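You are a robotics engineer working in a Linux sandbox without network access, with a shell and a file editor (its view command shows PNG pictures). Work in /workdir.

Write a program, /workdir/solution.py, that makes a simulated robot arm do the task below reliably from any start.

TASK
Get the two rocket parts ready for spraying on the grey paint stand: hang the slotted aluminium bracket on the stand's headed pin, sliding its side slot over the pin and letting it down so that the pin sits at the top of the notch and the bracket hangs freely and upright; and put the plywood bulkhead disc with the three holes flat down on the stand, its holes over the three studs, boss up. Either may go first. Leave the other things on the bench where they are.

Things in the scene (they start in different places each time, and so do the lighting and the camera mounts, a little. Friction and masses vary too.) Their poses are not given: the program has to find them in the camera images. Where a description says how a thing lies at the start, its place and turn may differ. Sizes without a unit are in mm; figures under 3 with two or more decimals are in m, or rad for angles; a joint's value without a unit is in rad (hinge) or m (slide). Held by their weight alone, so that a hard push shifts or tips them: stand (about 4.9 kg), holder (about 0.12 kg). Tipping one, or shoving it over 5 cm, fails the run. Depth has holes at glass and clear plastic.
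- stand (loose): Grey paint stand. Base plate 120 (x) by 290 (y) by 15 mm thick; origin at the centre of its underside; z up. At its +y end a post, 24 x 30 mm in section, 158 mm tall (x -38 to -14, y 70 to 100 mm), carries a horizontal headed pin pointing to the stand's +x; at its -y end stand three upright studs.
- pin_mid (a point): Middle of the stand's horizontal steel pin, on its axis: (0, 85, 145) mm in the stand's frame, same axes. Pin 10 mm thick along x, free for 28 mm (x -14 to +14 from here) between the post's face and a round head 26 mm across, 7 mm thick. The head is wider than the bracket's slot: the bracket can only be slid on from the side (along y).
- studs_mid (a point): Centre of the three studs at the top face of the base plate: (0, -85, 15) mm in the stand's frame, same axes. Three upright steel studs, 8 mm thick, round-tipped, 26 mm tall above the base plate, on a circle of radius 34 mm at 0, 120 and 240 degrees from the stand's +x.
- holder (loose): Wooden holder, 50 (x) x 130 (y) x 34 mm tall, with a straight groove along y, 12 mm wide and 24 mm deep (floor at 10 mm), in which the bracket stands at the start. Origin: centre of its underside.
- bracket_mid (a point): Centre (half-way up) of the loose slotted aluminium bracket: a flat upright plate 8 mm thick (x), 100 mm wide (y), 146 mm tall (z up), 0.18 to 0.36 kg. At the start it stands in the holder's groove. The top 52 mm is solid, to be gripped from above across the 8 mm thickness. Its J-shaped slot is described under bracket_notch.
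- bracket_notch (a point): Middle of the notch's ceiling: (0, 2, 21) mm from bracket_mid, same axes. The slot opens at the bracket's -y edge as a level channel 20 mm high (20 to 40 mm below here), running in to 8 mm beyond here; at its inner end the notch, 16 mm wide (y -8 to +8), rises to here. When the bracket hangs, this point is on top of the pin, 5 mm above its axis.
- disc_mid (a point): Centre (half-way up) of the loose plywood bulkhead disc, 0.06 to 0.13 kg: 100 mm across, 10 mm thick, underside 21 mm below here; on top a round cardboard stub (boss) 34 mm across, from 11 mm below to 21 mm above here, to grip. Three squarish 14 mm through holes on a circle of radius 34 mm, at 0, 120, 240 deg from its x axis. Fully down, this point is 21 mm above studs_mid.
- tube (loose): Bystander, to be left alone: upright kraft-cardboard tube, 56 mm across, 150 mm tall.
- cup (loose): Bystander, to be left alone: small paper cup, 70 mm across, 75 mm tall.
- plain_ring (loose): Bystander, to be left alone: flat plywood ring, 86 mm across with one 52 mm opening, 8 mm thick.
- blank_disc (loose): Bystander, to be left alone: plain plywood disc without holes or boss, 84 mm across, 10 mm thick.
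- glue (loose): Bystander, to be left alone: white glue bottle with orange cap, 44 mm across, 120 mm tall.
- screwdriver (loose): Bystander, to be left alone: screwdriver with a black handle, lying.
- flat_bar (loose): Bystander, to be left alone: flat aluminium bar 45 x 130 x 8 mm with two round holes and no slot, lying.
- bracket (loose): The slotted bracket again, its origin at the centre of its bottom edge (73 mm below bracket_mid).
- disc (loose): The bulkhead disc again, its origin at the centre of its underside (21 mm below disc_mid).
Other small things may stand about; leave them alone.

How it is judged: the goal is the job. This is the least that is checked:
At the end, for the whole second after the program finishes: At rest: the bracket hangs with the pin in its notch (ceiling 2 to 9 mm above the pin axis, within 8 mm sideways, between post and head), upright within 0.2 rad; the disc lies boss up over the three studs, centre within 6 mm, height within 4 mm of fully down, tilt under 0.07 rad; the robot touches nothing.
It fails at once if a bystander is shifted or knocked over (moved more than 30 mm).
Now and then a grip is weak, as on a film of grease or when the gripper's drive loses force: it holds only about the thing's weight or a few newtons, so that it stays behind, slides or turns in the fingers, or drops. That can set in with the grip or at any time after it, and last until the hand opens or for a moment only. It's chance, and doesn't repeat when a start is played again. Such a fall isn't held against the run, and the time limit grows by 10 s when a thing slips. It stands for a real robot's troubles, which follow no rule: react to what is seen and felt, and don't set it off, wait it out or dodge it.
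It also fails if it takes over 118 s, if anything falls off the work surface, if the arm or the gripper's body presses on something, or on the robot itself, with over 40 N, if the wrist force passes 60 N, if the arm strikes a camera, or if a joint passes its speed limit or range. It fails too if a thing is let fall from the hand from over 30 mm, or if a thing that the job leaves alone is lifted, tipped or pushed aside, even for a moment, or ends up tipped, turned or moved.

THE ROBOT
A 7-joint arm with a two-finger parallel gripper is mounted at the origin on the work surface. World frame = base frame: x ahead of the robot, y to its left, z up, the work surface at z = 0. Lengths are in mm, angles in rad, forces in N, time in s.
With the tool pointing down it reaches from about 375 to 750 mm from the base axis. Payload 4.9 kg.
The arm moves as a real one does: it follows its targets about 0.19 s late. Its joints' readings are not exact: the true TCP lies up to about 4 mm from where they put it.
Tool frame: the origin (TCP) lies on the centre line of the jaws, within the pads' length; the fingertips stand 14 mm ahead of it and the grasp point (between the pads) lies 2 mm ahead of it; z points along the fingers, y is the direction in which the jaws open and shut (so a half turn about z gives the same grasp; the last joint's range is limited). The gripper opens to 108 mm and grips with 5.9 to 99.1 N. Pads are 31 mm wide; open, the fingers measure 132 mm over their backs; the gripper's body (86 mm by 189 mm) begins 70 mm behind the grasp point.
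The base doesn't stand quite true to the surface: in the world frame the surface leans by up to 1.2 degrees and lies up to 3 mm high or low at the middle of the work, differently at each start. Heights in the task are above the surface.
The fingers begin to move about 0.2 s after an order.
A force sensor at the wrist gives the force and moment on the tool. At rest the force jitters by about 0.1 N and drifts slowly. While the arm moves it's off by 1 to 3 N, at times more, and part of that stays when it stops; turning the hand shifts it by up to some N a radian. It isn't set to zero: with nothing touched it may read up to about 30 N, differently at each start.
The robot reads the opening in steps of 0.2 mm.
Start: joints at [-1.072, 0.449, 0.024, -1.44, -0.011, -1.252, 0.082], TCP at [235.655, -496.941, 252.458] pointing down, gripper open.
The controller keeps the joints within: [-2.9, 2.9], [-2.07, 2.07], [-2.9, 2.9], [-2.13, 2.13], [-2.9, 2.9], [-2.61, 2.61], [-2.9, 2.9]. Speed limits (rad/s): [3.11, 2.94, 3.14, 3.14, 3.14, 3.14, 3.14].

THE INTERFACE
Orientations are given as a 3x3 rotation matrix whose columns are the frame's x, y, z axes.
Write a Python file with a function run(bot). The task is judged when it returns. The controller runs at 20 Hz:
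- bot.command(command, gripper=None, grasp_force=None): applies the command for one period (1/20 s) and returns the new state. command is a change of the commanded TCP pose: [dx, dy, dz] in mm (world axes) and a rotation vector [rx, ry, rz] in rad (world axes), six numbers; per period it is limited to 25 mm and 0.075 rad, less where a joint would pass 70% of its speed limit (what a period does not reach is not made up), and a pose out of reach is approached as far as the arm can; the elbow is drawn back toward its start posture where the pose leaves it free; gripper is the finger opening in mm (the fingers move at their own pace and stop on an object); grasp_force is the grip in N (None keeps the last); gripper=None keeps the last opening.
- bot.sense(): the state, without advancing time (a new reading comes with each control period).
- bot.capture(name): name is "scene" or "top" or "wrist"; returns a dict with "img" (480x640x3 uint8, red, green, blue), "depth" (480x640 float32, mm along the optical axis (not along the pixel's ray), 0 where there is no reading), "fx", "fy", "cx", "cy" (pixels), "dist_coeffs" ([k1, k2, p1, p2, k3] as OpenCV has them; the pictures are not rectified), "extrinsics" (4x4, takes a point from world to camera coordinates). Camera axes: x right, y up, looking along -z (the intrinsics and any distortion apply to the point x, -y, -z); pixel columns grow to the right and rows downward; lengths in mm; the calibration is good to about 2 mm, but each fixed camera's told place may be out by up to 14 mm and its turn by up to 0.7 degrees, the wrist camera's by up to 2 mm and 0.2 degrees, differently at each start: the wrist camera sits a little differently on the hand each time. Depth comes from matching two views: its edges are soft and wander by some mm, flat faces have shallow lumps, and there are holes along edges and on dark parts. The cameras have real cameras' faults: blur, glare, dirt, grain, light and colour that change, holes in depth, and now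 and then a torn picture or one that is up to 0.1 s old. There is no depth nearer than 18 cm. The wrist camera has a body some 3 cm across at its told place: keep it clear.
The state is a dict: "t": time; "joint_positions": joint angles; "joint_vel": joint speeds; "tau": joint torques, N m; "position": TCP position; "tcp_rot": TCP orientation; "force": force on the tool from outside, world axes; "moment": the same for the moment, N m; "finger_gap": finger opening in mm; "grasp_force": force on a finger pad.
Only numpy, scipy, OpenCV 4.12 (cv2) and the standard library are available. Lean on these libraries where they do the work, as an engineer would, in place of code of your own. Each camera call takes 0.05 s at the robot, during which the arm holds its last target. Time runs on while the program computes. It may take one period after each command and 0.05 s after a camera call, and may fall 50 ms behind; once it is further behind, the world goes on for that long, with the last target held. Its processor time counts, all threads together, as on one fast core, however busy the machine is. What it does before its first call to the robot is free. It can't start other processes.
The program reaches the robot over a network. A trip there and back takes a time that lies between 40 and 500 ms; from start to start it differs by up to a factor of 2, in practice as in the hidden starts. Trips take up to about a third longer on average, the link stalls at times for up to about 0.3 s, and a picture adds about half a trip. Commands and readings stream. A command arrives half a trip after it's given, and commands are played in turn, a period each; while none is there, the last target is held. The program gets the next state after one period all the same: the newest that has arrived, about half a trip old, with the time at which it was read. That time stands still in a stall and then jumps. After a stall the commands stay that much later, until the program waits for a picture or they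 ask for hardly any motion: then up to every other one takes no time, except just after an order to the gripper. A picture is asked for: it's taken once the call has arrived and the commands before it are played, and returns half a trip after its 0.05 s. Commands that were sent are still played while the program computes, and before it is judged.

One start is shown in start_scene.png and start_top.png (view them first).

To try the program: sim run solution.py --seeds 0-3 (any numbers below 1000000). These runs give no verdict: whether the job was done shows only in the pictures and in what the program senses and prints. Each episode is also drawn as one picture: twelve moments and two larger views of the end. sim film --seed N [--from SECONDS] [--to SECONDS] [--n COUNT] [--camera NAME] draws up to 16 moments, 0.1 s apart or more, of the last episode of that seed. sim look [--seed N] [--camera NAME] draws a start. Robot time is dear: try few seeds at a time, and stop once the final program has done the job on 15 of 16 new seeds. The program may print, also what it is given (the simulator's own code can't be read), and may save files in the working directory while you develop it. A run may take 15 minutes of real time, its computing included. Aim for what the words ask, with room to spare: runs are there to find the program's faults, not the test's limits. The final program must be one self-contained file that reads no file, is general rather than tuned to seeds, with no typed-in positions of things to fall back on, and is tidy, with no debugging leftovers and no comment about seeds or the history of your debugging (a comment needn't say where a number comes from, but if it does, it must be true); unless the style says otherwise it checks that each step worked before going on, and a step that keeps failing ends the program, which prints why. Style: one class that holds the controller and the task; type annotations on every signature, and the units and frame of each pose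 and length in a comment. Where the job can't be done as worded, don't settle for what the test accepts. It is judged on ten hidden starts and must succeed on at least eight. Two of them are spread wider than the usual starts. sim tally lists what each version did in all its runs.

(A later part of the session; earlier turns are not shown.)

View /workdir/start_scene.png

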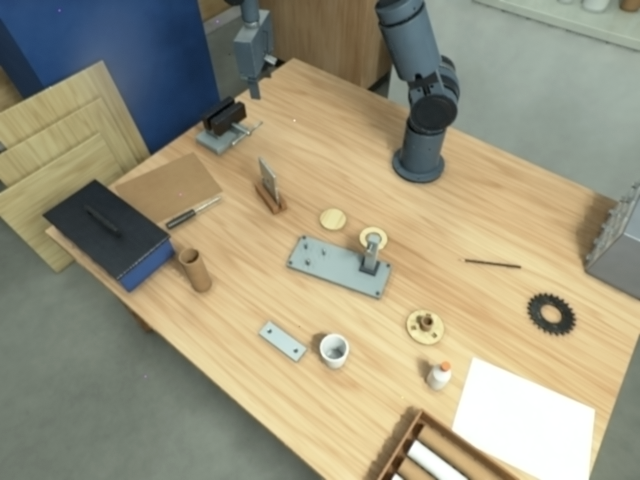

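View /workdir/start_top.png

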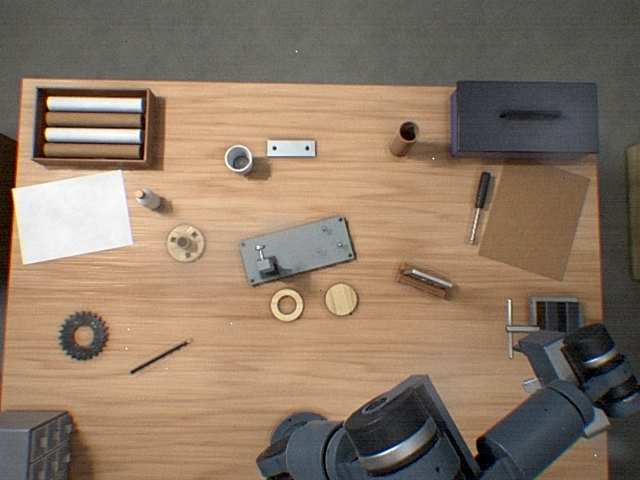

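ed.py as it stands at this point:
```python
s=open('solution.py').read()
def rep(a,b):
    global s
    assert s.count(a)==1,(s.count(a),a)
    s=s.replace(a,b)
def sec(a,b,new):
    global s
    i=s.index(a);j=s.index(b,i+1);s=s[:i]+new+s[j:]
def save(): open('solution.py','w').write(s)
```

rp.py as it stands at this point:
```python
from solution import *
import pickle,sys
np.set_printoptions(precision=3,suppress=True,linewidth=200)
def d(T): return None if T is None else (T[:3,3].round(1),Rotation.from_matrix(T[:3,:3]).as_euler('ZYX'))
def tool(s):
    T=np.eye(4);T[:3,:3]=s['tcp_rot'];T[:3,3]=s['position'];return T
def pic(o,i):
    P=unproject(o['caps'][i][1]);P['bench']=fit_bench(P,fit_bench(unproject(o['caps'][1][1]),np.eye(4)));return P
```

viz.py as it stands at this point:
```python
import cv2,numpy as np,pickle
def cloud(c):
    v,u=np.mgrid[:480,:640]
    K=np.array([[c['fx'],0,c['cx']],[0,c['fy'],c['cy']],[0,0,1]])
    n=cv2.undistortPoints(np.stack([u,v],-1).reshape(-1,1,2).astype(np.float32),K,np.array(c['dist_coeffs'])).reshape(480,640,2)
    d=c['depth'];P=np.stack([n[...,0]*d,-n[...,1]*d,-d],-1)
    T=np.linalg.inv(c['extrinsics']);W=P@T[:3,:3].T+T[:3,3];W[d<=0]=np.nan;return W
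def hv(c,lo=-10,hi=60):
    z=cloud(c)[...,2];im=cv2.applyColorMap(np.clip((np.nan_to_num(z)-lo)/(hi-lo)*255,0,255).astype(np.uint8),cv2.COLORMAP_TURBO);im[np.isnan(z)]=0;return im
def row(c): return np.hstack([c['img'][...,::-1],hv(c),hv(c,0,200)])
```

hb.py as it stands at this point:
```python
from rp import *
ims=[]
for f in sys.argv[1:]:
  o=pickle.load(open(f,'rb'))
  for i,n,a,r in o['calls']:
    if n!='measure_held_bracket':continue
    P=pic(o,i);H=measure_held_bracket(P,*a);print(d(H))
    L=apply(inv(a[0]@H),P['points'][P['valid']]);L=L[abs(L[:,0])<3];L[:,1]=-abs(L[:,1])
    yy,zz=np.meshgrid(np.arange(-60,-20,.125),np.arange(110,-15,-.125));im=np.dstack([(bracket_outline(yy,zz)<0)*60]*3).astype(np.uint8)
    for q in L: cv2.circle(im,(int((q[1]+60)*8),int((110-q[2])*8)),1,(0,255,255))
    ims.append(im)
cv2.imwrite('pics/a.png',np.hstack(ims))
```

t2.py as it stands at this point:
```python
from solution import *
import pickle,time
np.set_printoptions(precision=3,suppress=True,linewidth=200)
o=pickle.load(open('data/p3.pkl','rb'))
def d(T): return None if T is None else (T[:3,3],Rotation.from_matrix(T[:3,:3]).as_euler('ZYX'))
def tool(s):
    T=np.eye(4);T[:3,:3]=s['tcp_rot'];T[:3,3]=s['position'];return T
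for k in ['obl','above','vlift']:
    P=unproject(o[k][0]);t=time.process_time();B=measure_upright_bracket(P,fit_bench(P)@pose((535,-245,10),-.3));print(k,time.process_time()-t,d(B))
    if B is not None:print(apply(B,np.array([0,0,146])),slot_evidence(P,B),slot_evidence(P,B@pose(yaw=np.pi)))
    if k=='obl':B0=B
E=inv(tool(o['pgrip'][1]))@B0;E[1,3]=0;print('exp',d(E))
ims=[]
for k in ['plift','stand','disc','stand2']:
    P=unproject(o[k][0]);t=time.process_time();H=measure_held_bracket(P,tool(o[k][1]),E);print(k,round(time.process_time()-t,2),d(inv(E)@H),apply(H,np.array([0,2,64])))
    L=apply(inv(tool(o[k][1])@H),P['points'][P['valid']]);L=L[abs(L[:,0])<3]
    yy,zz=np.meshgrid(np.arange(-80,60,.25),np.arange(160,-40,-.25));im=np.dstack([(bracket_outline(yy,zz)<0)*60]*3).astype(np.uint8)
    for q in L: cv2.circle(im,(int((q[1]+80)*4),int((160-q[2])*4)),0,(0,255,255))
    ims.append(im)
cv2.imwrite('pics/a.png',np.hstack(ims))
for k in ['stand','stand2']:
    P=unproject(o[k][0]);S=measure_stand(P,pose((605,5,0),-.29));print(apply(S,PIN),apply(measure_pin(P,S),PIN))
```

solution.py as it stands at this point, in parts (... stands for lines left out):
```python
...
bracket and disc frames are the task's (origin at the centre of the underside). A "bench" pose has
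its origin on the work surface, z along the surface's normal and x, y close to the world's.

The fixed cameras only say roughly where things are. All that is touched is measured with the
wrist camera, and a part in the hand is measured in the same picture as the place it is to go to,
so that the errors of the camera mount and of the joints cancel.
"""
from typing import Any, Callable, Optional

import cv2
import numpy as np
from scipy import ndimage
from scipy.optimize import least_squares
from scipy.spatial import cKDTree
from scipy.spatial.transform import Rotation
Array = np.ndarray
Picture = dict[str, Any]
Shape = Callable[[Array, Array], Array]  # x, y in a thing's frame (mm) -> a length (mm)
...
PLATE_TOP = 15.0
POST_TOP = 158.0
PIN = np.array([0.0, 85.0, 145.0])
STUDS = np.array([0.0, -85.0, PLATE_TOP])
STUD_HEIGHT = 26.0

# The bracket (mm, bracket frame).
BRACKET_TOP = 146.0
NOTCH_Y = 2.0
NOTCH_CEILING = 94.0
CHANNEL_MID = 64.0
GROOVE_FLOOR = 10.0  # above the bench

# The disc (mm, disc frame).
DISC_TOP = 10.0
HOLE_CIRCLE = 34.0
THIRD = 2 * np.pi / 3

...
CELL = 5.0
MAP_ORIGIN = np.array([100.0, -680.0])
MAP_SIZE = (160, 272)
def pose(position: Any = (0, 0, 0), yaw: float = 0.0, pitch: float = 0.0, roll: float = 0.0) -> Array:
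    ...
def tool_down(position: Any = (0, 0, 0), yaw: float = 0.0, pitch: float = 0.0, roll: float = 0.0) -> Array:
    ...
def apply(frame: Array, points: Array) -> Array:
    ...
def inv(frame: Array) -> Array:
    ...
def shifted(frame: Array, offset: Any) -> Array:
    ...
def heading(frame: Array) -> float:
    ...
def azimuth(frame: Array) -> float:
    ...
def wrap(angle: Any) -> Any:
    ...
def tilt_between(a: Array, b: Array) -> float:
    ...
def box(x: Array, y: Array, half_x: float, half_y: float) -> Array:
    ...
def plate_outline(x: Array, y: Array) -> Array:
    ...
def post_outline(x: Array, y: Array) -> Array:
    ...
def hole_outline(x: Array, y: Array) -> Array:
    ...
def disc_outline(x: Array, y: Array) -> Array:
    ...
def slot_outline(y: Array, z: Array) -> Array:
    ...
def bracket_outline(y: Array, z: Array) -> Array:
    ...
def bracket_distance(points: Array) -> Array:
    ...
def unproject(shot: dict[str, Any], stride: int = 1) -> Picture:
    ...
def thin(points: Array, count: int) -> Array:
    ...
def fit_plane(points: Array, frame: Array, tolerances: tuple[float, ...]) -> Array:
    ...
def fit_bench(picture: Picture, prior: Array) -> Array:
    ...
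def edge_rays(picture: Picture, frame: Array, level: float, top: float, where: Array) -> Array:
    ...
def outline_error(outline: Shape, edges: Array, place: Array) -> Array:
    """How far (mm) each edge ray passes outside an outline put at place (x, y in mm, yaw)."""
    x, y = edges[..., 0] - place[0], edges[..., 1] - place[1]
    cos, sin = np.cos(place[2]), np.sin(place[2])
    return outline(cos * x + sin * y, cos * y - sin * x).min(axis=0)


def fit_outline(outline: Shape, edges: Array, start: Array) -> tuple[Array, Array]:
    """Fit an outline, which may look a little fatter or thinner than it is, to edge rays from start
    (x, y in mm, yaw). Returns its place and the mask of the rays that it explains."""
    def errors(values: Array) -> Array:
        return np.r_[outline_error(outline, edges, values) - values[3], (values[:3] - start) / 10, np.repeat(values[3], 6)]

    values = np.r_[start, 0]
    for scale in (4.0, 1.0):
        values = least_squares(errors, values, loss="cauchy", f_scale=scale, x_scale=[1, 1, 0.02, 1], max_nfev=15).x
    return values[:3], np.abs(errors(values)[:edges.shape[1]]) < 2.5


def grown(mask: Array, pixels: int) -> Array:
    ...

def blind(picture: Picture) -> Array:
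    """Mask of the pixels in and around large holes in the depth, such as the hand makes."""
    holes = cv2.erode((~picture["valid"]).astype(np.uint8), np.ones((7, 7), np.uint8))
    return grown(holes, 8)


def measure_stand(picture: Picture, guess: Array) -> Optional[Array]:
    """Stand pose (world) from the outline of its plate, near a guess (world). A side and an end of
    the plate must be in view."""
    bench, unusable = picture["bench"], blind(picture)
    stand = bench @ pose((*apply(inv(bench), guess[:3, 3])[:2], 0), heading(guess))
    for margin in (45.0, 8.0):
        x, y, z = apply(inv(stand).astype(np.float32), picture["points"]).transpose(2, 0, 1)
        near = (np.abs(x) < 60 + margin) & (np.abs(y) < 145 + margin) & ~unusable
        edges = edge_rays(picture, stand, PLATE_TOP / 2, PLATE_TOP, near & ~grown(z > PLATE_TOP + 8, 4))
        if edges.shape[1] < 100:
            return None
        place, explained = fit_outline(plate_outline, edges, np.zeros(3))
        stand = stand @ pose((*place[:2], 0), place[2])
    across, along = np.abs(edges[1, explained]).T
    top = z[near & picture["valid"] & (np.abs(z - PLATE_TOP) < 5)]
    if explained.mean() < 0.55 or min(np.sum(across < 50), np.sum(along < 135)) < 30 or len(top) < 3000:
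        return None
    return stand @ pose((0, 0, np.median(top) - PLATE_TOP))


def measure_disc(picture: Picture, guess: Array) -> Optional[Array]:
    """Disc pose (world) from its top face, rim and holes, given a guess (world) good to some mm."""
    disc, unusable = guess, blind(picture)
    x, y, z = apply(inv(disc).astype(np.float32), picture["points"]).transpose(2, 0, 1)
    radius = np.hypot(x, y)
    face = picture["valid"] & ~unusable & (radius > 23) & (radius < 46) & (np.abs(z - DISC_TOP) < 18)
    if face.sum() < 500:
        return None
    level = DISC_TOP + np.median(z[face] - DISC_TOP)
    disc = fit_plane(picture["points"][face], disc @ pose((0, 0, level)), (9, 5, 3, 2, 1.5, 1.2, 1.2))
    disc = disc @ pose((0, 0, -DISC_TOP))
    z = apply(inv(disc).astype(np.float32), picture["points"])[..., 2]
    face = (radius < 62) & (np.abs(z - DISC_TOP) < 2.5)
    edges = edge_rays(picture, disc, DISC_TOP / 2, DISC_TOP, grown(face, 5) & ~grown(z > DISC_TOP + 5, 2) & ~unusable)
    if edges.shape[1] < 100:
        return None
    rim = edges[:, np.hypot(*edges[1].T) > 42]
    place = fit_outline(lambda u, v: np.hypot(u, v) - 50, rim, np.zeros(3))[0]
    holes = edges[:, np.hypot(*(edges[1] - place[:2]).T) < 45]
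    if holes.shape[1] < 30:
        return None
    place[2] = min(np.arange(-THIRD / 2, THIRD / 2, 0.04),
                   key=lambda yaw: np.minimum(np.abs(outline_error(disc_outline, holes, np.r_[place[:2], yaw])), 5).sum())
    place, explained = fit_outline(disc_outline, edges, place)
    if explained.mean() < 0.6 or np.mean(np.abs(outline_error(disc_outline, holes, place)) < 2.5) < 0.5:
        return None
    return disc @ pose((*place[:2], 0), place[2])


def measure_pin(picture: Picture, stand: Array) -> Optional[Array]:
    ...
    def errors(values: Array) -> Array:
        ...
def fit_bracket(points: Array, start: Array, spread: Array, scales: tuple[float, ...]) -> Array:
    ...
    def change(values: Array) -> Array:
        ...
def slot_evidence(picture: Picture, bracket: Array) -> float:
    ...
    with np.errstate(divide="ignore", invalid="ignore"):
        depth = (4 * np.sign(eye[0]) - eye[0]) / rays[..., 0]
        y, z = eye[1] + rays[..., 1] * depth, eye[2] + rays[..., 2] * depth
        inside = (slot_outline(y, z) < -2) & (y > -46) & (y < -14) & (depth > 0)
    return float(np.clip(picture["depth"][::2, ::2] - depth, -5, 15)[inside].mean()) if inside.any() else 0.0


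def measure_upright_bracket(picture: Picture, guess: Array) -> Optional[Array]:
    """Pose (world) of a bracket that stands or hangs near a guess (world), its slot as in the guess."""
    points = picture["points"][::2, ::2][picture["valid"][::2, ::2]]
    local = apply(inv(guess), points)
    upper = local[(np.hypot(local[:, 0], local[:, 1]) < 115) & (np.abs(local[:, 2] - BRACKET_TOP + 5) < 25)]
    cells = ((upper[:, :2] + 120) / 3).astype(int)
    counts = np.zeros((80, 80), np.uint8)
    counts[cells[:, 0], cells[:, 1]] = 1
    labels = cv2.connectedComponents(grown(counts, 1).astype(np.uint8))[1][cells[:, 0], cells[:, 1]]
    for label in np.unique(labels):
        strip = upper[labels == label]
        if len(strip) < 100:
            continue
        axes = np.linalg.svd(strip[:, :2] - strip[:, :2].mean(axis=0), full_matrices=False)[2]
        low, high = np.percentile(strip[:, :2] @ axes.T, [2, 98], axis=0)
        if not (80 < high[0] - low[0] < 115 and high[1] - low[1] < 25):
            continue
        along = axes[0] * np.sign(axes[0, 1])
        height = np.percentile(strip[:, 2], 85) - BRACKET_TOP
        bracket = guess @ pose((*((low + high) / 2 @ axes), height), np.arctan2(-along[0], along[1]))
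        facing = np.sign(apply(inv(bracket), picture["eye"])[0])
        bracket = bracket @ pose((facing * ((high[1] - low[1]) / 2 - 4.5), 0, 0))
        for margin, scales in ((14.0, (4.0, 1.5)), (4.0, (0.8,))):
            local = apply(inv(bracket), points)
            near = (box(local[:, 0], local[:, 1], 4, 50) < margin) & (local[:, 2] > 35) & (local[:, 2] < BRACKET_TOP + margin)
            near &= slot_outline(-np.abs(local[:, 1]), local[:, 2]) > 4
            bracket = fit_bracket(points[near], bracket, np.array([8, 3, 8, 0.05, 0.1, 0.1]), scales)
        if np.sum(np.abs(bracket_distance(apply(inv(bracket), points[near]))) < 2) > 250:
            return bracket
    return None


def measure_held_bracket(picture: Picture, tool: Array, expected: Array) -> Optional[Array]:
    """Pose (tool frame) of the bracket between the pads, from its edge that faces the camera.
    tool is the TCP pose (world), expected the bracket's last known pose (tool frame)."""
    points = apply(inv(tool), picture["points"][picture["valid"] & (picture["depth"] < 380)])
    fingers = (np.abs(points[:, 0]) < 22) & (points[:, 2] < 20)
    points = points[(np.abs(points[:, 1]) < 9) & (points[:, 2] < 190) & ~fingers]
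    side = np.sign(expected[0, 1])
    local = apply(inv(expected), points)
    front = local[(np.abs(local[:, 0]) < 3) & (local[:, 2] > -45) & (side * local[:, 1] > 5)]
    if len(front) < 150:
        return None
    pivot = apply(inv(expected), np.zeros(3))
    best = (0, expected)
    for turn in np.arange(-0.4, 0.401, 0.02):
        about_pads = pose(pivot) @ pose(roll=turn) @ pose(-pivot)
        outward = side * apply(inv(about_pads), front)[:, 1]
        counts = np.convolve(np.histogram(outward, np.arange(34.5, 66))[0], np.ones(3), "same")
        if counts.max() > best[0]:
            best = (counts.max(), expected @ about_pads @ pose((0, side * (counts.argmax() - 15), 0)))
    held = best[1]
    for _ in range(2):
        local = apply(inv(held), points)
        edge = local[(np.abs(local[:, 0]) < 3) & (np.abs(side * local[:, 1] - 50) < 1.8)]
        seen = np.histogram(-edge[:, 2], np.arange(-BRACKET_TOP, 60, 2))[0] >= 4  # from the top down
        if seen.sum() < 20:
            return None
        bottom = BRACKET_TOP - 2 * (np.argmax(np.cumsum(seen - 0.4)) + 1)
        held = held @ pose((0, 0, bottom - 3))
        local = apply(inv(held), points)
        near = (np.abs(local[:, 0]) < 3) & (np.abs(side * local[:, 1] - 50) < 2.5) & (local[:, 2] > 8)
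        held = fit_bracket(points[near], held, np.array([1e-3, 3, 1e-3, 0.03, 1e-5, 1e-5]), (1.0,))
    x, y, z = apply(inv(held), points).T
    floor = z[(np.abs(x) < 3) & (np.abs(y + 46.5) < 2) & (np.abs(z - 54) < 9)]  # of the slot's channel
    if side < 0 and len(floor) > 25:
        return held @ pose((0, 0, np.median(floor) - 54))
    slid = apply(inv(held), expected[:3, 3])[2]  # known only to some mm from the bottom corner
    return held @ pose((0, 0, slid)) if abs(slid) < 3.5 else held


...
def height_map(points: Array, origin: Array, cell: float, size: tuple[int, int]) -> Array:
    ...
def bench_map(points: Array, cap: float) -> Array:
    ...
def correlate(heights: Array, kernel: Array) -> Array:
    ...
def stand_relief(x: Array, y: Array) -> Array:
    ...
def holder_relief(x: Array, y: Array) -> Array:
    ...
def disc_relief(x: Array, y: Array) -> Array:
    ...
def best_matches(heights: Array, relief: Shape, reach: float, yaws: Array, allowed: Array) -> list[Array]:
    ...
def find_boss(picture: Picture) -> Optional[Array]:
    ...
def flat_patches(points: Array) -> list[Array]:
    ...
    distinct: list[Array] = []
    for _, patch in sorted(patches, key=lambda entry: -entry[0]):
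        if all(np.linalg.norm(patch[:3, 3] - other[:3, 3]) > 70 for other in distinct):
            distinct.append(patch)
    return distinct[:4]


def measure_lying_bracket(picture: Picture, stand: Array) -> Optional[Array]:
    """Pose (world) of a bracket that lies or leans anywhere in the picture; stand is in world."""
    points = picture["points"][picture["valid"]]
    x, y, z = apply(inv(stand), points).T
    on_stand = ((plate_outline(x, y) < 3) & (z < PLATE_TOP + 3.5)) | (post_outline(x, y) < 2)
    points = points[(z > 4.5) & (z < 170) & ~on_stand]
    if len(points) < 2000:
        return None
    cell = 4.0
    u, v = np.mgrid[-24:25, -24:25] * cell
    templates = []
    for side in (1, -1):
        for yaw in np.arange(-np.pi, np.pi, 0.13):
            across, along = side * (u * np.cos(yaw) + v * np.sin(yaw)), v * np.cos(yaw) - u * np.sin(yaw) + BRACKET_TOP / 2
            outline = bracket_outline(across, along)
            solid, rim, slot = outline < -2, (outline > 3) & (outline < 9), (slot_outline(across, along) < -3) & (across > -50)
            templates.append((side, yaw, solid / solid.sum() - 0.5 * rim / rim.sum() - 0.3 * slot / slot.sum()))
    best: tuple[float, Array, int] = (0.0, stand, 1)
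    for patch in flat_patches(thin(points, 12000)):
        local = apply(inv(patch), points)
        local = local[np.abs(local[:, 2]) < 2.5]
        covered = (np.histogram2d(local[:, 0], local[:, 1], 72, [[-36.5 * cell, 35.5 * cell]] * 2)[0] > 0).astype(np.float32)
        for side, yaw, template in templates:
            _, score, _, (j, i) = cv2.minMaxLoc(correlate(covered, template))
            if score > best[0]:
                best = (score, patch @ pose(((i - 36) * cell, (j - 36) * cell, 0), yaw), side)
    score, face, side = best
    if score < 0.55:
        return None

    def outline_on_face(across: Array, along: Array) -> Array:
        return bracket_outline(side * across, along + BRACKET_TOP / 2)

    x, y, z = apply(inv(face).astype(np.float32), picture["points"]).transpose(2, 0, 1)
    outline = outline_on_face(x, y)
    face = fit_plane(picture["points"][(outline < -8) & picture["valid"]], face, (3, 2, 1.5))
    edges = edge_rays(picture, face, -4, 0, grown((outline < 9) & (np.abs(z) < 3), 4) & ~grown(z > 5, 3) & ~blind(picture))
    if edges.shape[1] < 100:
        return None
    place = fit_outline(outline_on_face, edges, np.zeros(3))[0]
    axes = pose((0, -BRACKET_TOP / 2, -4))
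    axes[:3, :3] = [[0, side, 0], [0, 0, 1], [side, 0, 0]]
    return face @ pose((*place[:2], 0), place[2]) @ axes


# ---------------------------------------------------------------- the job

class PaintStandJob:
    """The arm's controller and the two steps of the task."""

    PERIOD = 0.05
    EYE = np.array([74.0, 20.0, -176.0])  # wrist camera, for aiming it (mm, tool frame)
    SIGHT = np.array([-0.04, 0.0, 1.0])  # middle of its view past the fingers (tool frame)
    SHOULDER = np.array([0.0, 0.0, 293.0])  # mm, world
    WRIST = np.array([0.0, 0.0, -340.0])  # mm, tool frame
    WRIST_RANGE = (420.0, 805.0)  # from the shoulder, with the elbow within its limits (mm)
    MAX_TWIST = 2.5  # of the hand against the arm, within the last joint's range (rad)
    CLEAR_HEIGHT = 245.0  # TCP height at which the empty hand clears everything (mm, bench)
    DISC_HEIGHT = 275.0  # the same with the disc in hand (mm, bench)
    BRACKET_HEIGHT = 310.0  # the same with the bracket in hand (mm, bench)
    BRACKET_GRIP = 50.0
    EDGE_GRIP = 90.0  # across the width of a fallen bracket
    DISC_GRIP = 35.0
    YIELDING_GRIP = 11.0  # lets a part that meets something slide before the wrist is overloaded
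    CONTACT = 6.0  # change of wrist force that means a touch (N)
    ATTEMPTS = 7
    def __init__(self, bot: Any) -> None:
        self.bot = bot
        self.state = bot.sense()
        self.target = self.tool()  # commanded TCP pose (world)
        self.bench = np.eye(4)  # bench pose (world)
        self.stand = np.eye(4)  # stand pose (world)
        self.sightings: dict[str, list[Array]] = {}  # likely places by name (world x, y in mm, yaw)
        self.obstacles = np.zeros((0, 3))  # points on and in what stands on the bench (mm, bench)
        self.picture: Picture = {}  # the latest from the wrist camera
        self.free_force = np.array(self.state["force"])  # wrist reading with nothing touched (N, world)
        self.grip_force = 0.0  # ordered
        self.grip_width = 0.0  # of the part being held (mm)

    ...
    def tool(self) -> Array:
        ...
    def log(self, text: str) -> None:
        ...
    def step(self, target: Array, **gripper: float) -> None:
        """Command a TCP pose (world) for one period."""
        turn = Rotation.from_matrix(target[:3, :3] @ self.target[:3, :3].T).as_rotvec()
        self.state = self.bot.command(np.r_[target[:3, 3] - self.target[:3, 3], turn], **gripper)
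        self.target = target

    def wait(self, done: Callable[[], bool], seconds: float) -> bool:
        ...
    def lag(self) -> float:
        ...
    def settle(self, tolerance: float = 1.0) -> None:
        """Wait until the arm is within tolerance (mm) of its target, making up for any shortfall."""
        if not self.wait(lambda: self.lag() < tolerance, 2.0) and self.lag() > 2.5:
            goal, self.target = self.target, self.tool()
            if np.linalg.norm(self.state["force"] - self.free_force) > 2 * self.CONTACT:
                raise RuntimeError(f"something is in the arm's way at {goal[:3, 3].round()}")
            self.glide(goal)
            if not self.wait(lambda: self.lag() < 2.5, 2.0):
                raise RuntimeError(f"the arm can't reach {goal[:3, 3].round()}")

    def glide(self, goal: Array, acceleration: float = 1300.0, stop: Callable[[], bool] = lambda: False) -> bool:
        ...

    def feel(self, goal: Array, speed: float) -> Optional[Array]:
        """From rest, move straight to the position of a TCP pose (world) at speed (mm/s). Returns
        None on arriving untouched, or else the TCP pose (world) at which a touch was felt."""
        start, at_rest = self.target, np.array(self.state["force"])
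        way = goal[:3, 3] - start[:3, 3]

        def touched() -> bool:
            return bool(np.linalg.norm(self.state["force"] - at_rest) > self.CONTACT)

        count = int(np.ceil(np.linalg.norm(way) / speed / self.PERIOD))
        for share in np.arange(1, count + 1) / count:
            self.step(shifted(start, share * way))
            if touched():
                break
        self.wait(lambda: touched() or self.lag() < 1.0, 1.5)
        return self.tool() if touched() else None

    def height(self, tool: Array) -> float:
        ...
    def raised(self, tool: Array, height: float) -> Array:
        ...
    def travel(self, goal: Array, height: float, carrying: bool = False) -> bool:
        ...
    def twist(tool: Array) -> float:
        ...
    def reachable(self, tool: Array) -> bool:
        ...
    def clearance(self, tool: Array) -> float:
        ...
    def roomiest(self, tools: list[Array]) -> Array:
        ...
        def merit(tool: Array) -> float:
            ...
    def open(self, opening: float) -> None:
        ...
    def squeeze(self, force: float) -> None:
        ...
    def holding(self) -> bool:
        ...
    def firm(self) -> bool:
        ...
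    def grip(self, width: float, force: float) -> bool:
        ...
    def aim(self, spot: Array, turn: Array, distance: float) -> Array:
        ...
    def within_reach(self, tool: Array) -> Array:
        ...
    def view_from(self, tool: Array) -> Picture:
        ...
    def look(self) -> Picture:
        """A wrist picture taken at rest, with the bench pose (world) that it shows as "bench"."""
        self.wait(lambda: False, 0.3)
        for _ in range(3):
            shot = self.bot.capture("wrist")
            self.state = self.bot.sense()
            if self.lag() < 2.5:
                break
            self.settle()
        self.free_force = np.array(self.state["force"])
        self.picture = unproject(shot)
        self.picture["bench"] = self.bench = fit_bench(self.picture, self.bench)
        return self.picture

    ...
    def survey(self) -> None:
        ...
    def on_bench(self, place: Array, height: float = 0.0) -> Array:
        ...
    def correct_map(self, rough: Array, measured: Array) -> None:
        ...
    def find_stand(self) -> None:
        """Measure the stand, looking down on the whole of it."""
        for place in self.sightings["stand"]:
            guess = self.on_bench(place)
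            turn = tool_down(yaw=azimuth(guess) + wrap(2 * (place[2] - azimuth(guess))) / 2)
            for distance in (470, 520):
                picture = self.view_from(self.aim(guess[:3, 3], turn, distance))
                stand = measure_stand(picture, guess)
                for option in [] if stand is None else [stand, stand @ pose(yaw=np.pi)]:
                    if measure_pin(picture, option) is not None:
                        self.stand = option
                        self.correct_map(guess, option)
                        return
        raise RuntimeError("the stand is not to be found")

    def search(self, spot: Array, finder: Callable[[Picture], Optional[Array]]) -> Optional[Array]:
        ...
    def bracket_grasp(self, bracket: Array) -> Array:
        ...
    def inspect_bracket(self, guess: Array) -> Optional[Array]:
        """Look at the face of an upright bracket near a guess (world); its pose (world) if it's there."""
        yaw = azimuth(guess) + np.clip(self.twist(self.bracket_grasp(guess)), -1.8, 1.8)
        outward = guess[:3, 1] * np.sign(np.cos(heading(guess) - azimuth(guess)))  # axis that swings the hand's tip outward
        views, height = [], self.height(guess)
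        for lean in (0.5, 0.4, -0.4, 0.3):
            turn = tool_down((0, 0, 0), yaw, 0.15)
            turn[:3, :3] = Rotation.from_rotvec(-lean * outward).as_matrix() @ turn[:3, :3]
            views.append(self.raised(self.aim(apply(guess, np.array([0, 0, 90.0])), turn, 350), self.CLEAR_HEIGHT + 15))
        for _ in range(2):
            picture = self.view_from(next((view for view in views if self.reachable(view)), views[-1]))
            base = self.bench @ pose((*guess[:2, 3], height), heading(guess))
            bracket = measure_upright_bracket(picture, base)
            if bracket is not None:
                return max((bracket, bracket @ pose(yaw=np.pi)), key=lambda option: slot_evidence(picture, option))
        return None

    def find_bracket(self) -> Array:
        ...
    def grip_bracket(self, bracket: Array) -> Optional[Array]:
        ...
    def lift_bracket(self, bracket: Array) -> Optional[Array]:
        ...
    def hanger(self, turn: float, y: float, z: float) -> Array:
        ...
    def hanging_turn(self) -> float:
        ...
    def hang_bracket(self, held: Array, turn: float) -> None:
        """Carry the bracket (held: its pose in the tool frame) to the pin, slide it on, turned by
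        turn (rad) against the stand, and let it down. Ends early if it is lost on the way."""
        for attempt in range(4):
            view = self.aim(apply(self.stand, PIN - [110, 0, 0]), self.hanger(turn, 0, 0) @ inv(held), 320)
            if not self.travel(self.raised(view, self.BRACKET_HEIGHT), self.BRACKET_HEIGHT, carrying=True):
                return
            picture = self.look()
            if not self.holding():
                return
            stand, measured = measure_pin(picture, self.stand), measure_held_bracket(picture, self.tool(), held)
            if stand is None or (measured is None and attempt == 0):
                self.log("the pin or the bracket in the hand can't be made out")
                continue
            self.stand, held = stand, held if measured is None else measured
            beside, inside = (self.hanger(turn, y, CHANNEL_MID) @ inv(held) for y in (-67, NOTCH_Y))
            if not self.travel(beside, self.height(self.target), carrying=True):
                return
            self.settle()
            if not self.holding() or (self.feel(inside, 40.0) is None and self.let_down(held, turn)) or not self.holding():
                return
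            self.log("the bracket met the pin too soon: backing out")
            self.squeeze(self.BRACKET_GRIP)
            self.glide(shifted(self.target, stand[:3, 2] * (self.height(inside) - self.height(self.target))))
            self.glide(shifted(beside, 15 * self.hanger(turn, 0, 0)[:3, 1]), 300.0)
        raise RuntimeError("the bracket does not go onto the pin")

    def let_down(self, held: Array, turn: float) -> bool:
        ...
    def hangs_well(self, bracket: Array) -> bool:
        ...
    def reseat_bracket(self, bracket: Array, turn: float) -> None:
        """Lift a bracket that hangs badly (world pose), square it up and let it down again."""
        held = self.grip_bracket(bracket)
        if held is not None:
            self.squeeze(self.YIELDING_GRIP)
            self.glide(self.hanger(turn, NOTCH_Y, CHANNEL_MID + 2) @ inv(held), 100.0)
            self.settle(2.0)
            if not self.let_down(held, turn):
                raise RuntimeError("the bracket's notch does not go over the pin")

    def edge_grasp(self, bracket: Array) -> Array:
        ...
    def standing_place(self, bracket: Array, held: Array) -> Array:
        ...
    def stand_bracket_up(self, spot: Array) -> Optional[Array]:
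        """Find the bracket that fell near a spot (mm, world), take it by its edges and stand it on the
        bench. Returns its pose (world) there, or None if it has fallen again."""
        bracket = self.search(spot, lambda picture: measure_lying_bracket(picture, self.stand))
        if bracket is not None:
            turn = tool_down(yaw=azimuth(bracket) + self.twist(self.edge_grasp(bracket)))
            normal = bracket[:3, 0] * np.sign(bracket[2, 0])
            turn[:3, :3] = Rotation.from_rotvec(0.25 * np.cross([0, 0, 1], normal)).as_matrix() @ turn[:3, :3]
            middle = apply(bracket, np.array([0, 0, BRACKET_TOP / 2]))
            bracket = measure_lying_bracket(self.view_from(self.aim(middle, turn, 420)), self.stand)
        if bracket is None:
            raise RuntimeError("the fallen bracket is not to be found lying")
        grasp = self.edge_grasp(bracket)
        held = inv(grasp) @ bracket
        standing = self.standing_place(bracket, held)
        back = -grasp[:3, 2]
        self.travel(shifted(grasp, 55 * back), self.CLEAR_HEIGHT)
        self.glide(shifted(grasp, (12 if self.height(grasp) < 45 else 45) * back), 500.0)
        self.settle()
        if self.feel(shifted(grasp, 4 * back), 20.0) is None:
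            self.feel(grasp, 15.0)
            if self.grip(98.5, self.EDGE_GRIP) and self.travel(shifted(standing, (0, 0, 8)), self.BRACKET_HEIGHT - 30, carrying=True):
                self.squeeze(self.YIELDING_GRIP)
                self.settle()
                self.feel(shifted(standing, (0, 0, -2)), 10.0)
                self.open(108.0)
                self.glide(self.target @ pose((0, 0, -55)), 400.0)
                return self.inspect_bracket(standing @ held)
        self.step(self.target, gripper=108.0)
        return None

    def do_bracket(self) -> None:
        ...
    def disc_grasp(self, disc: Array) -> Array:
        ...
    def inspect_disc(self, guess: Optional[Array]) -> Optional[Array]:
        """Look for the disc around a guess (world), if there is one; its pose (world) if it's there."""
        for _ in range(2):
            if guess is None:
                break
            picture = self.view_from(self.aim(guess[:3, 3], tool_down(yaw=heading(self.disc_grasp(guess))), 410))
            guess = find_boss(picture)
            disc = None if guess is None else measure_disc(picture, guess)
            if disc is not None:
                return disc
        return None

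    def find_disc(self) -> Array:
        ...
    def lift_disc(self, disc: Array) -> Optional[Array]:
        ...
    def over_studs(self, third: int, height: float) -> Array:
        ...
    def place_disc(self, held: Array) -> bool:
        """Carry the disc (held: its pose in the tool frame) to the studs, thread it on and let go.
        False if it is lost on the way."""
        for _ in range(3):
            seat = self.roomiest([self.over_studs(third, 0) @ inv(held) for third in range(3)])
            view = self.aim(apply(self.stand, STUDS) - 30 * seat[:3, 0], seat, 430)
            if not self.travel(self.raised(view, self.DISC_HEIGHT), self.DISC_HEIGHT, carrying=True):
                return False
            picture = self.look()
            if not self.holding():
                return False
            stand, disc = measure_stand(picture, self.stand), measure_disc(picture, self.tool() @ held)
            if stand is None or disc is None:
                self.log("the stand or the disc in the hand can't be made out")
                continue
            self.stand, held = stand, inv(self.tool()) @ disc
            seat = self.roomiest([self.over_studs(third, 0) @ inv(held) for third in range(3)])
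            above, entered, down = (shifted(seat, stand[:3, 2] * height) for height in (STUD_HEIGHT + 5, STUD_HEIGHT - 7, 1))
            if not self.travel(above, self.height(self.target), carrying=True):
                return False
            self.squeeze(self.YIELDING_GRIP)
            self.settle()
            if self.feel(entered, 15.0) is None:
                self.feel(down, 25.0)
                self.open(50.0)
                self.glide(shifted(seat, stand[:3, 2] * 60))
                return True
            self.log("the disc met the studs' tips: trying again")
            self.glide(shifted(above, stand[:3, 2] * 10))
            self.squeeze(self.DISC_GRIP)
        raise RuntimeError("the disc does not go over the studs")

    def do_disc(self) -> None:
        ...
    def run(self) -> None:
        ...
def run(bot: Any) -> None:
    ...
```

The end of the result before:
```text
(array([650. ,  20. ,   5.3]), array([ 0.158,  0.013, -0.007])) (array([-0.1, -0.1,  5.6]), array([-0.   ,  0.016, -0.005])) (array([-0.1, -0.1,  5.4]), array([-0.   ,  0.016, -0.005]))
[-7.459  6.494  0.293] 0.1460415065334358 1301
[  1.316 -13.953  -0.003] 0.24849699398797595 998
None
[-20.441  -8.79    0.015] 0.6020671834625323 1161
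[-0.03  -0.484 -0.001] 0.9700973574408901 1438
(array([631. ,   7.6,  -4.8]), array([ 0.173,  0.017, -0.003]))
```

```bash
cd /workdir; python3 - <<'E'
from ed import *
rep("for margin in (45.0, 8.0):","for margin in (55.0, 8.0):")
rep("        place, explained = fit_outline(plate_outline, edges, np.zeros(3))\n",'''        start = search_outline(plate_outline, edges, 44.0, 0.18) if margin > 10 else np.zeros(3)
        place, explained = fit_outline(plate_outline, edges, start)
''')
rep("def fit_outline(",'''def search_outline(outline: Shape, edges: Array, shift: float, turn: float) -> Array:
    """The place (x, y in mm, yaw), on a grid within a shift (mm) and a turn (rad) of zero, at which
    an outline is closest to the edge rays."""
    steps, yaws = np.arange(-shift, shift + 1, 4), np.arange(-turn, turn + 0.01, 0.045)
    places = np.stack(np.meshgrid(steps, steps, yaws)).reshape(3, -1, 1)
    errors = outline_error(outline, thin(edges[-1], 100)[None, None], places)
    return places[:, np.minimum(np.abs(errors), 7).sum(axis=1).argmin(), 0]


def fit_outline(''')
rep("(values[:3] - start) / 10,","(values[:3] - start) * [0.1, 0.1, 5],")
rep("    for scale in (4.0, 1.0):\n        values = least_squares(errors, values, loss=\"cauchy\"","    for scale in (3.0, 1.0):\n        values = least_squares(errors, values, loss=\"cauchy\"")
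rep('''        held = self.grip_bracket(bracket)
        if held is not None:
            self.squeeze(self.YIELDING_GRIP)
            self.glide(self.hanger(turn, NOTCH_Y, CHANNEL_MID + 2) @ inv(held), 100.0)
''','''        held = self.grip_bracket(bracket)
        if held is not None:
            # Its centre of mass hangs under the pin, which places it better than the picture does.
            aside = apply(inv(self.stand) @ bracket, BRACKET_MASS_CENTRE)[1] - PIN[1]
            held = inv(self.target) @ shifted(bracket, -np.clip(aside, -5, 5) * self.stand[:3, 1])
            self.squeeze(self.YIELDING_GRIP)
            self.glide(self.hanger(turn, NOTCH_Y, CHANNEL_MID + 2) @ inv(held), 100.0)
''')
rep("GROOVE_FLOOR =","BRACKET_MASS_CENTRE = np.array([0.0, 1.8, 74.0])\nGROOVE_FLOOR =")
rep("    DISC_GRIP = 35.0\n","    DISC_GRIP = 35.0\n    SLIDING_GRIP = 25.0  # lets a bracket that meets the pin turn before the stand is pushed\n")
rep("CONTACT = 6.0","CONTACT = 5.0")
rep('''                return
            self.settle()
            if not self.holding() or (self.feel(inside, 40.0)''','''                return
            self.squeeze(self.SLIDING_GRIP)
            self.settle()
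            if not self.holding() or (self.feel(inside, 35.0)''')
rep('''            self.squeeze(self.BRACKET_GRIP)
            self.glide(shifted(self.target, stand[:3, 2] * (self.height(inside) - self.height(self.target))))
            self.glide(shifted(beside, 15 * self.hanger(turn, 0, 0)[:3, 1]), 300.0)
''','''            self.glide(shifted(self.target, stand[:3, 2] * (self.height(inside) - self.height(self.target))))
            self.glide(shifted(beside, 25 * self.hanger(turn, 0, 0)[:3, 1]), 300.0)
            self.squeeze(self.BRACKET_GRIP)
''')
sec("        def touched()","        count = int(np.ceil(np.linalg.norm(way)",'''        def touched() -> bool:
            return all(np.linalg.norm(force - at_rest) > self.CONTACT for force in self.forces)

''')
rep("        self.target = target\n","        self.target = target\n        self.forces.append(np.array(self.state[\"force\"]))\n")
rep("        self.grip_force = 0.0  # ordered","        self.forces = deque([self.free_force], maxlen=2)  # the latest wrist readings (N, world)\n        self.grip_force = 0.0  # ordered")
rep("from typing","from collections import deque\nfrom typing")
rep("> 2 * self.CONTACT","> 3 * self.CONTACT")
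save()
E
cat > st.py <<'E'
from rp import *
import glob,time
rng=np.random.default_rng(0)
for f in sorted(glob.glob('data/r_*.pkl')):
  o=pickle.load(open(f,'rb'));out=[]
  for i,n,a,r in o['calls']:
    if r is None or n not in('measure_stand','measure_upright_bracket'):continue
    if n=='measure_upright_bracket' and i>4: continue
    P=pic(o,i);E=[];big=i<5
    for k in range(4):
      g=r@pose((*rng.uniform(-1,1,2)*(32 if big else 10),rng.uniform(-8,8)),rng.uniform(-1,1)*((.14 if n=='measure_stand' else .3) if big else .04))
      t=time.process_time();q=globals()[n](P,g);t=time.process_time()-t
      E.append(99 if q is None else np.linalg.norm(apply(q,np.array([0,-85,60.]))-apply(r,np.array([0,-85,60.]))))
    out.append('%s%d:%.1f(%.2f)'%(n[8],i,max(E),t))
  print(f,*out)
E
OMP_NUM_THREADS=1 python3 st.py
```

```text
data/r_103557157.pkl s2:0.0(0.08) u3:0.2(0.03) s9:0.0(0.05) s10:0.0(0.05)
data/r_114310525.pkl s2:0.0(0.06) u3:0.7(0.06) s8:0.0(0.12) s9:0.0(0.06)
data/r_73110270.pkl s2:0.0(0.08) u3:0.3(0.05) s9:0.0(0.04) s10:0.0(0.05)
data/r_73634291.pkl s2:0.0(0.06) u3:0.5(0.05)
data/r_84501469.pkl s2:0.0(0.07) u4:0.0(0.06)
data/r_85693562.pkl s2:0.0(0.06) u3:0.2(0.05) s8:20.4(0.08) s9:0.0(0.06)
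data/r_91340919.pkl s2:0.0(0.05) u3:0.2(0.05) s8:0.0(0.06)
data/r_99267508.pkl s3:0.0(0.06) u4:0.2(0.04)
data/r_99980046.pkl s2:0.0(0.06) u3:0.1(0.03) s8:0.0(0.06) s9:0.0(0.05)
```

```bash
cd /workdir; python3 -c "
from rp import *
from viz import hv
R=[]
for f,i in [('85693562',8),('103557157',9),('114310525',8),('99980046',8)]:
  o=pickle.load(open(f'data/r_{f}.pkl','rb'));r=[r for j,n,a,r in o['calls'] if j==i and n=='measure_stand'][0];c=o['caps'][i][1];R.append(np.hstack([c['img'][...,::-1],hv(c,-10,60)])[:370])
  if f=='85693562':
    P=pic(o,i);rng=np.random.default_rng(1)
    for k in range(12):
      q=measure_stand(P,r@pose((*rng.uniform(-10,10,2),0),rng.uniform(-.04,.04)));print(None if q is None else d(inv(r)@q))
cv2.imwrite('pics/a.png',cv2.resize(np.vstack([np.hstack(R[:2]),np.hstack(R[2:])]),None,fx=.7,fy=.7))
"
```

View /workdir/pics/a.png

```text
(array([-0., -0.,  0.]), array([-0.,  0.,  0.]))
(array([-93.7,  99.9,   0. ]), array([-0.198,  0.   ,  0.   ]))
(array([-0.2, 20.2,  0. ]), array([-0.004,  0.   ,  0.   ]))
(array([-0., -0.,  0.]), array([-0.,  0.,  0.]))
(array([-0., -0.,  0.]), array([-0.,  0.,  0.]))
(array([-0., -0.,  0.]), array([-0.,  0.,  0.]))
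(array([-0., -0.,  0.]), array([-0.,  0.,  0.]))
(array([-0., -0.,  0.]), array([-0.,  0.,  0.]))
None
(array([-0., -0.,  0.]), array([-0.,  0.,  0.]))
(array([-0., -0.,  0.]), array([-0.,  0.,  0.]))
(array([-0.2, 20.2,  0. ]), array([-0.004,  0.   ,  0.   ]))
```

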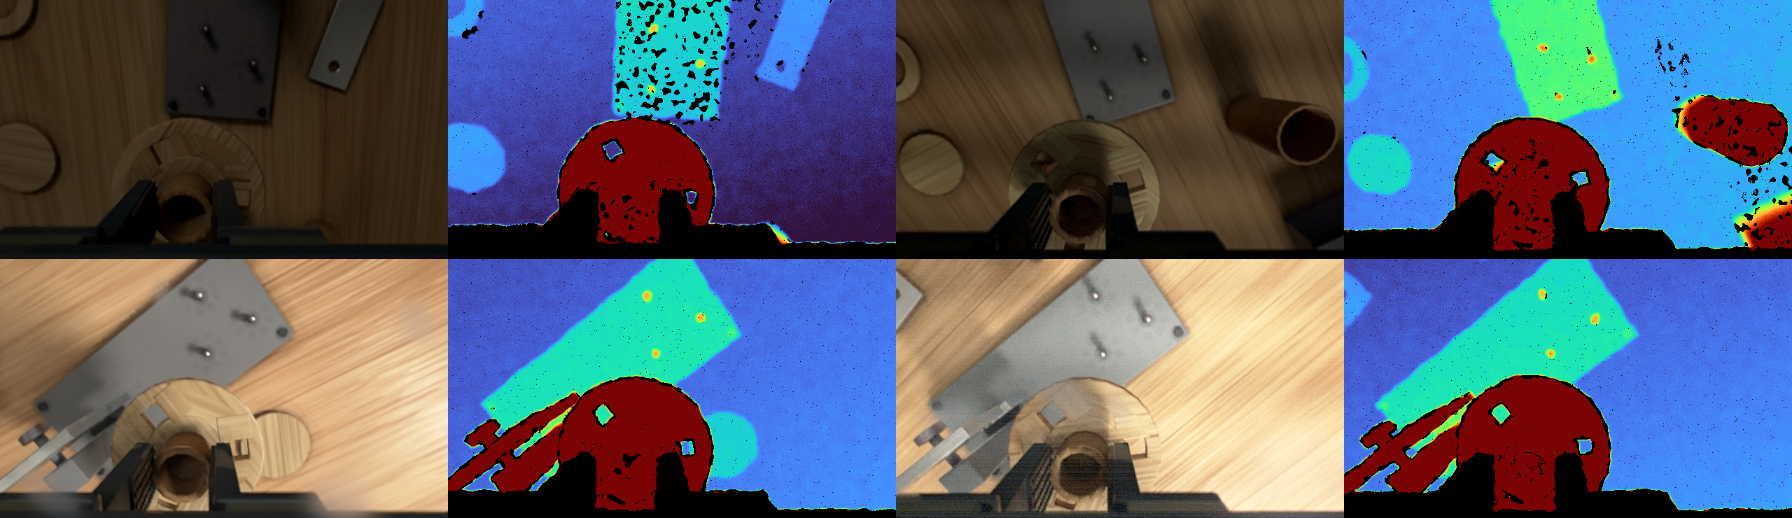

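```bash
cd /workdir; python3 - <<'E'
from ed import *
rep("    across, along = np.abs(edges[1, explained]).T\n","    across, along = np.abs(edges[1, explained] - place[:2]).T\n")
rep("    if explained.mean() < 0.55 or min(np.sum(across < 50), np.sum(along < 135)) < 30 or len(top) < 3000:","    ends, sides = np.sum((across < 52) & (along > 140)), np.sum((along < 137) & (across > 55))\n    if explained.mean() < 0.55 or min(ends, sides) < 30 or len(top) < 3000 or np.hypot(*place[:2]) > 4:")
rep("x_scale=[1, 1, 0.02, 1], max_nfev=15).x","x_scale=[1, 1, 0.02, 1], max_nfev=15,\n                               bounds=(np.r_[start, 0] - leeway, np.r_[start, 0] + leeway)).x")
rep("    values = np.r_[start, 0]\n","    values, leeway = np.r_[start, 0], np.array([10, 10, 0.15, 3])\n")
rep("apply(self.stand, STUDS) - 30 * seat[:3, 0], seat, 430)","apply(self.stand, STUDS - [0, 35, 0]) - 30 * seat[:3, 0], seat, 430)")
save()
E
cat > st2.py <<'E'
from rp import *
import glob,time,collections
rng=np.random.default_rng(0);fr=float(sys.argv[1]);E=collections.defaultdict(list)
for f in sorted(glob.glob('data/r_*.pkl')):
  o=pickle.load(open(f,'rb'))
  for i,n,a,r in o['calls']:
    if r is None or n in('slot_evidence','measure_lying_bracket'):continue
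    c=dict(o['caps'][i][1]);z=cv2.GaussianBlur(rng.normal(size=(480,640)),(0,0),2.5);c['depth']=np.where(z<np.quantile(z,fr),0,c['depth'])
    P=unproject(c);P['bench']=fit_bench(P,pic(o,i)['bench']);q=globals()[n](P,*a)
    pt={'measure_stand':STUDS,'measure_pin':PIN,'measure_disc':np.array([34.,0,0]),'find_boss':np.zeros(3)}.get(n,np.array([0,2,70.]))
    e=99 if q is None else min(np.linalg.norm(apply(q@pose(yaw=k*THIRD),pt)-apply(r,pt)) for k in (range(3) if n=='measure_disc' else [0]))
    E[n].append(e)
    if 2.5<e: print(f,i,n,round(e,1))
for n,e in E.items(): e=np.array(e);print(n,len(e),'fail',(e==99).sum(),np.percentile(e[e<99],[50,90,100]))
E
OMP_NUM_THREADS=1 python3 st.py & OMP_NUM_THREADS=1 python3 st2.py .25 > a.txt & OMP_NUM_THREADS=1 python3 st2.py .4 >b.txt; wait; cat a.txt; tail -7 b.txt;python3 -c "
from rp import *
o=pickle.load(open('data/r_85693562.pkl','rb'));c=o['caps'][8][1];print((c['depth'][10:150,250:380]==0).mean())"
```

```text
data/r_103557157.pkl s2:0.0(0.08) u3:0.2(0.06) s9:0.0(0.07) s10:0.0(0.07)
data/r_114310525.pkl s2:0.0(0.08) u3:0.7(0.07) s8:0.0(0.08) s9:0.0(0.08)
data/r_73110270.pkl s2:0.0(0.08) u3:0.3(0.07) s9:0.0(0.08) s10:0.0(0.07)
data/r_73634291.pkl s2:0.0(0.09) u3:0.5(0.06)
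data/r_84501469.pkl s2:0.0(0.08) u4:0.0(0.06)
data/r_85693562.pkl s2:0.0(0.09) u3:0.2(0.06) s8:99.0(0.12) s9:0.0(0.07)
data/r_91340919.pkl s2:0.0(0.07) u3:0.2(0.05) s8:0.0(0.07)
data/r_99267508.pkl s3:0.0(0.08) u4:0.2(0.06)
data/r_99980046.pkl s2:0.0(0.07) u3:0.1(0.06) s8:0.0(0.07) s9:0.0(0.07)
data/r_114310525.pkl 5 measure_held_bracket 2.6
data/r_114310525.pkl 9 find_boss 3.0
data/r_73110270.pkl 8 find_boss 4.0
data/r_73110270.pkl 10 find_boss 3.5
data/r_84501469.pkl 5 measure_held_bracket 10.0
data/r_84501469.pkl 7 measure_held_bracket 6.0
data/r_91340919.pkl 9 find_boss 3.5
data/r_99980046.pkl 7 find_boss 3.1
data/r_99980046.pkl 9 find_boss 2.9
measure_stand 20 fail 0 [0.215 0.456 0.627]
measure_pin 18 fail 0 [0.266 0.624 1.065]
measure_upright_bracket 23 fail 0 [0.205 0.414 0.757]
measure_held_bracket 18 fail 0 [ 0.678  3.599 10.005]
find_boss 13 fail 0 [2.274 3.542 3.951]
measure_disc 19 fail 0 [0.369 0.811 1.538]
data/r_99980046.pkl 9 find_boss 99
measure_stand 20 fail 1 [0.351 0.552 1.504]
measure_pin 18 fail 0 [0.646 1.155 2.378]
measure_upright_bracket 23 fail 0 [0.259 0.714 0.787]
measure_held_bracket 18 fail 2 [ 1.157  9.771 18.144]
find_boss 13 fail 3 [2.748 4.35  4.688]
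measure_disc 19 fail 0 [0.59  0.955 1.186]
0.17087912087912088
```

```bash
cd /workdir; python3 - <<'E'
from ed import *
sec("        local = apply(inv(held), points)\n        edge = local","        local = apply(inv(held), points)\n        near = (np.abs",'''        bottom = bracket_bottom(picture, tool @ held, side)
        if bottom is None:
            return None
        held = held @ pose((0, 0, bottom))
''')
rep("def measure_held_bracket",'''def bracket_bottom(picture: Picture, bracket: Array, side: float) -> Optional[float]:
    """Where (mm, along z of a bracket at this world pose) its edge at y = side * 50 is seen to end."""
    local = inv(bracket)
    eye, rays = apply(local, picture["eye"]), picture["rays"][picture["valid"]] @ local[:3, :3].T.astype(np.float32)
    with np.errstate(divide="ignore", invalid="ignore"):
        depth = (50 * side - eye[1]) / rays[:, 1]
        x, z = eye[0] + rays[:, 0] * depth, eye[2] + rays[:, 2] * depth
    strip = np.flatnonzero((depth > 0) & (np.abs(x) < 2.5) & (z > -60) & (z < 100))
    strip = strip[np.argsort(-z[strip])]
    solid = picture["depth"][picture["valid"]][strip] < depth[strip] + 25
    if solid.sum() < 150:
        return None
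    return float(z[strip][np.argmax(np.cumsum(solid - 0.5))])


def measure_held_bracket''')
rep("    if side < 0 and len(floor) > 25:","    print('floor',np.median(floor)-54 if len(floor)>25 else None,'slid',apply(inv(held), expected[:3, 3])[2])\n    if side < 0 and len(floor) > 25:")
rep("        held = fit_bracket(points[near], held, np.array([1e-3","        if near.sum() < 100:\n            return None\n        held = fit_bracket(points[near], held, np.array([1e-3")
save()
E
python3 hb.py data/r_*.pkl | paste - - 
```

```text
floor 0.8410754774501186 slid 2.9620575079988924	(array([ 47.5,   0. , 121.2]), array([-1.571,  0.   ,  2.795]))
floor -1.241714173607285 slid -2.7429199271665965	(array([ 46.6,  -0. , 120.1]), array([-1.571,  0.   ,  2.801]))
floor 2.141994978870578 slid 3.6405527015818535	(array([ 46.7,  -0. , 120.8]), array([-1.571, -0.   ,  2.799]))
floor -1.2503565060890907 slid -1.6963943539049353	(array([ 46.1,  -0.7, 120.1]), array([-1.571, -0.   ,  2.804]))
floor -0.7070708675995547 slid 0.552130254706384	(array([ 47.9,  -0. , 120.1]), array([-1.571,  0.   ,  2.799]))
floor -3.7919598214290886 slid -5.813682365060117	(array([ 48. ,  -0.4, 119.9]), array([-1.571, -0.   ,  2.795]))
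floor None slid 118.22481470039594	(array([115. ,  -0. , 215.4]), array([-1.571, -0.   ,  2.521]))
floor None slid -1.1188449480292633	(array([ 40.5,  -0. , 121.5]), array([ 1.571, -0.   , -2.797]))
floor None slid -5.485367013416635	(array([ 39.9,  -0. , 120.1]), array([ 1.571, -0.   , -2.798]))
floor None slid 7.3519460586235965	(array([ 39.9,  -0. , 119.9]), array([ 1.571, -0.   , -2.797]))
floor None slid 126.77745025744568	(array([145.9,   0. , 198.2]), array([-1.571, -0.   ,  2.329]))
floor -4.4136666051733044 slid -4.814430516388271	(array([ 44.1,   0.6, 120.1]), array([-1.571, -0.   ,  2.804]))
floor None slid 126.73657308655358	(array([151.4,  -0. , 190.8]), array([-1.571, -0.   ,  2.265]))
floor -5.769967082066827 slid -6.944841061347162	(array([ 45.9,   0. , 120.1]), array([-1.571,  0.   ,  2.803]))
floor None slid 125.77473551180344	(array([142.6,  -0. , 200.7]), array([-1.571, -0.   ,  2.363]))
floor -2.691247547338733 slid -3.6953542623805617	(array([ 44.4,   0. , 119.3]), array([-1.571, -0.   ,  2.81 ]))
floor None slid 128.9571785094074	(array([154.1,   0. , 191.2]), array([-1.571, -0.   ,  2.271]))
floor -2.861139832509849 slid -3.9297064384257823	(array([ 44.9,   0.5, 119.1]), array([-1.571,  0.   ,  2.803]))
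```

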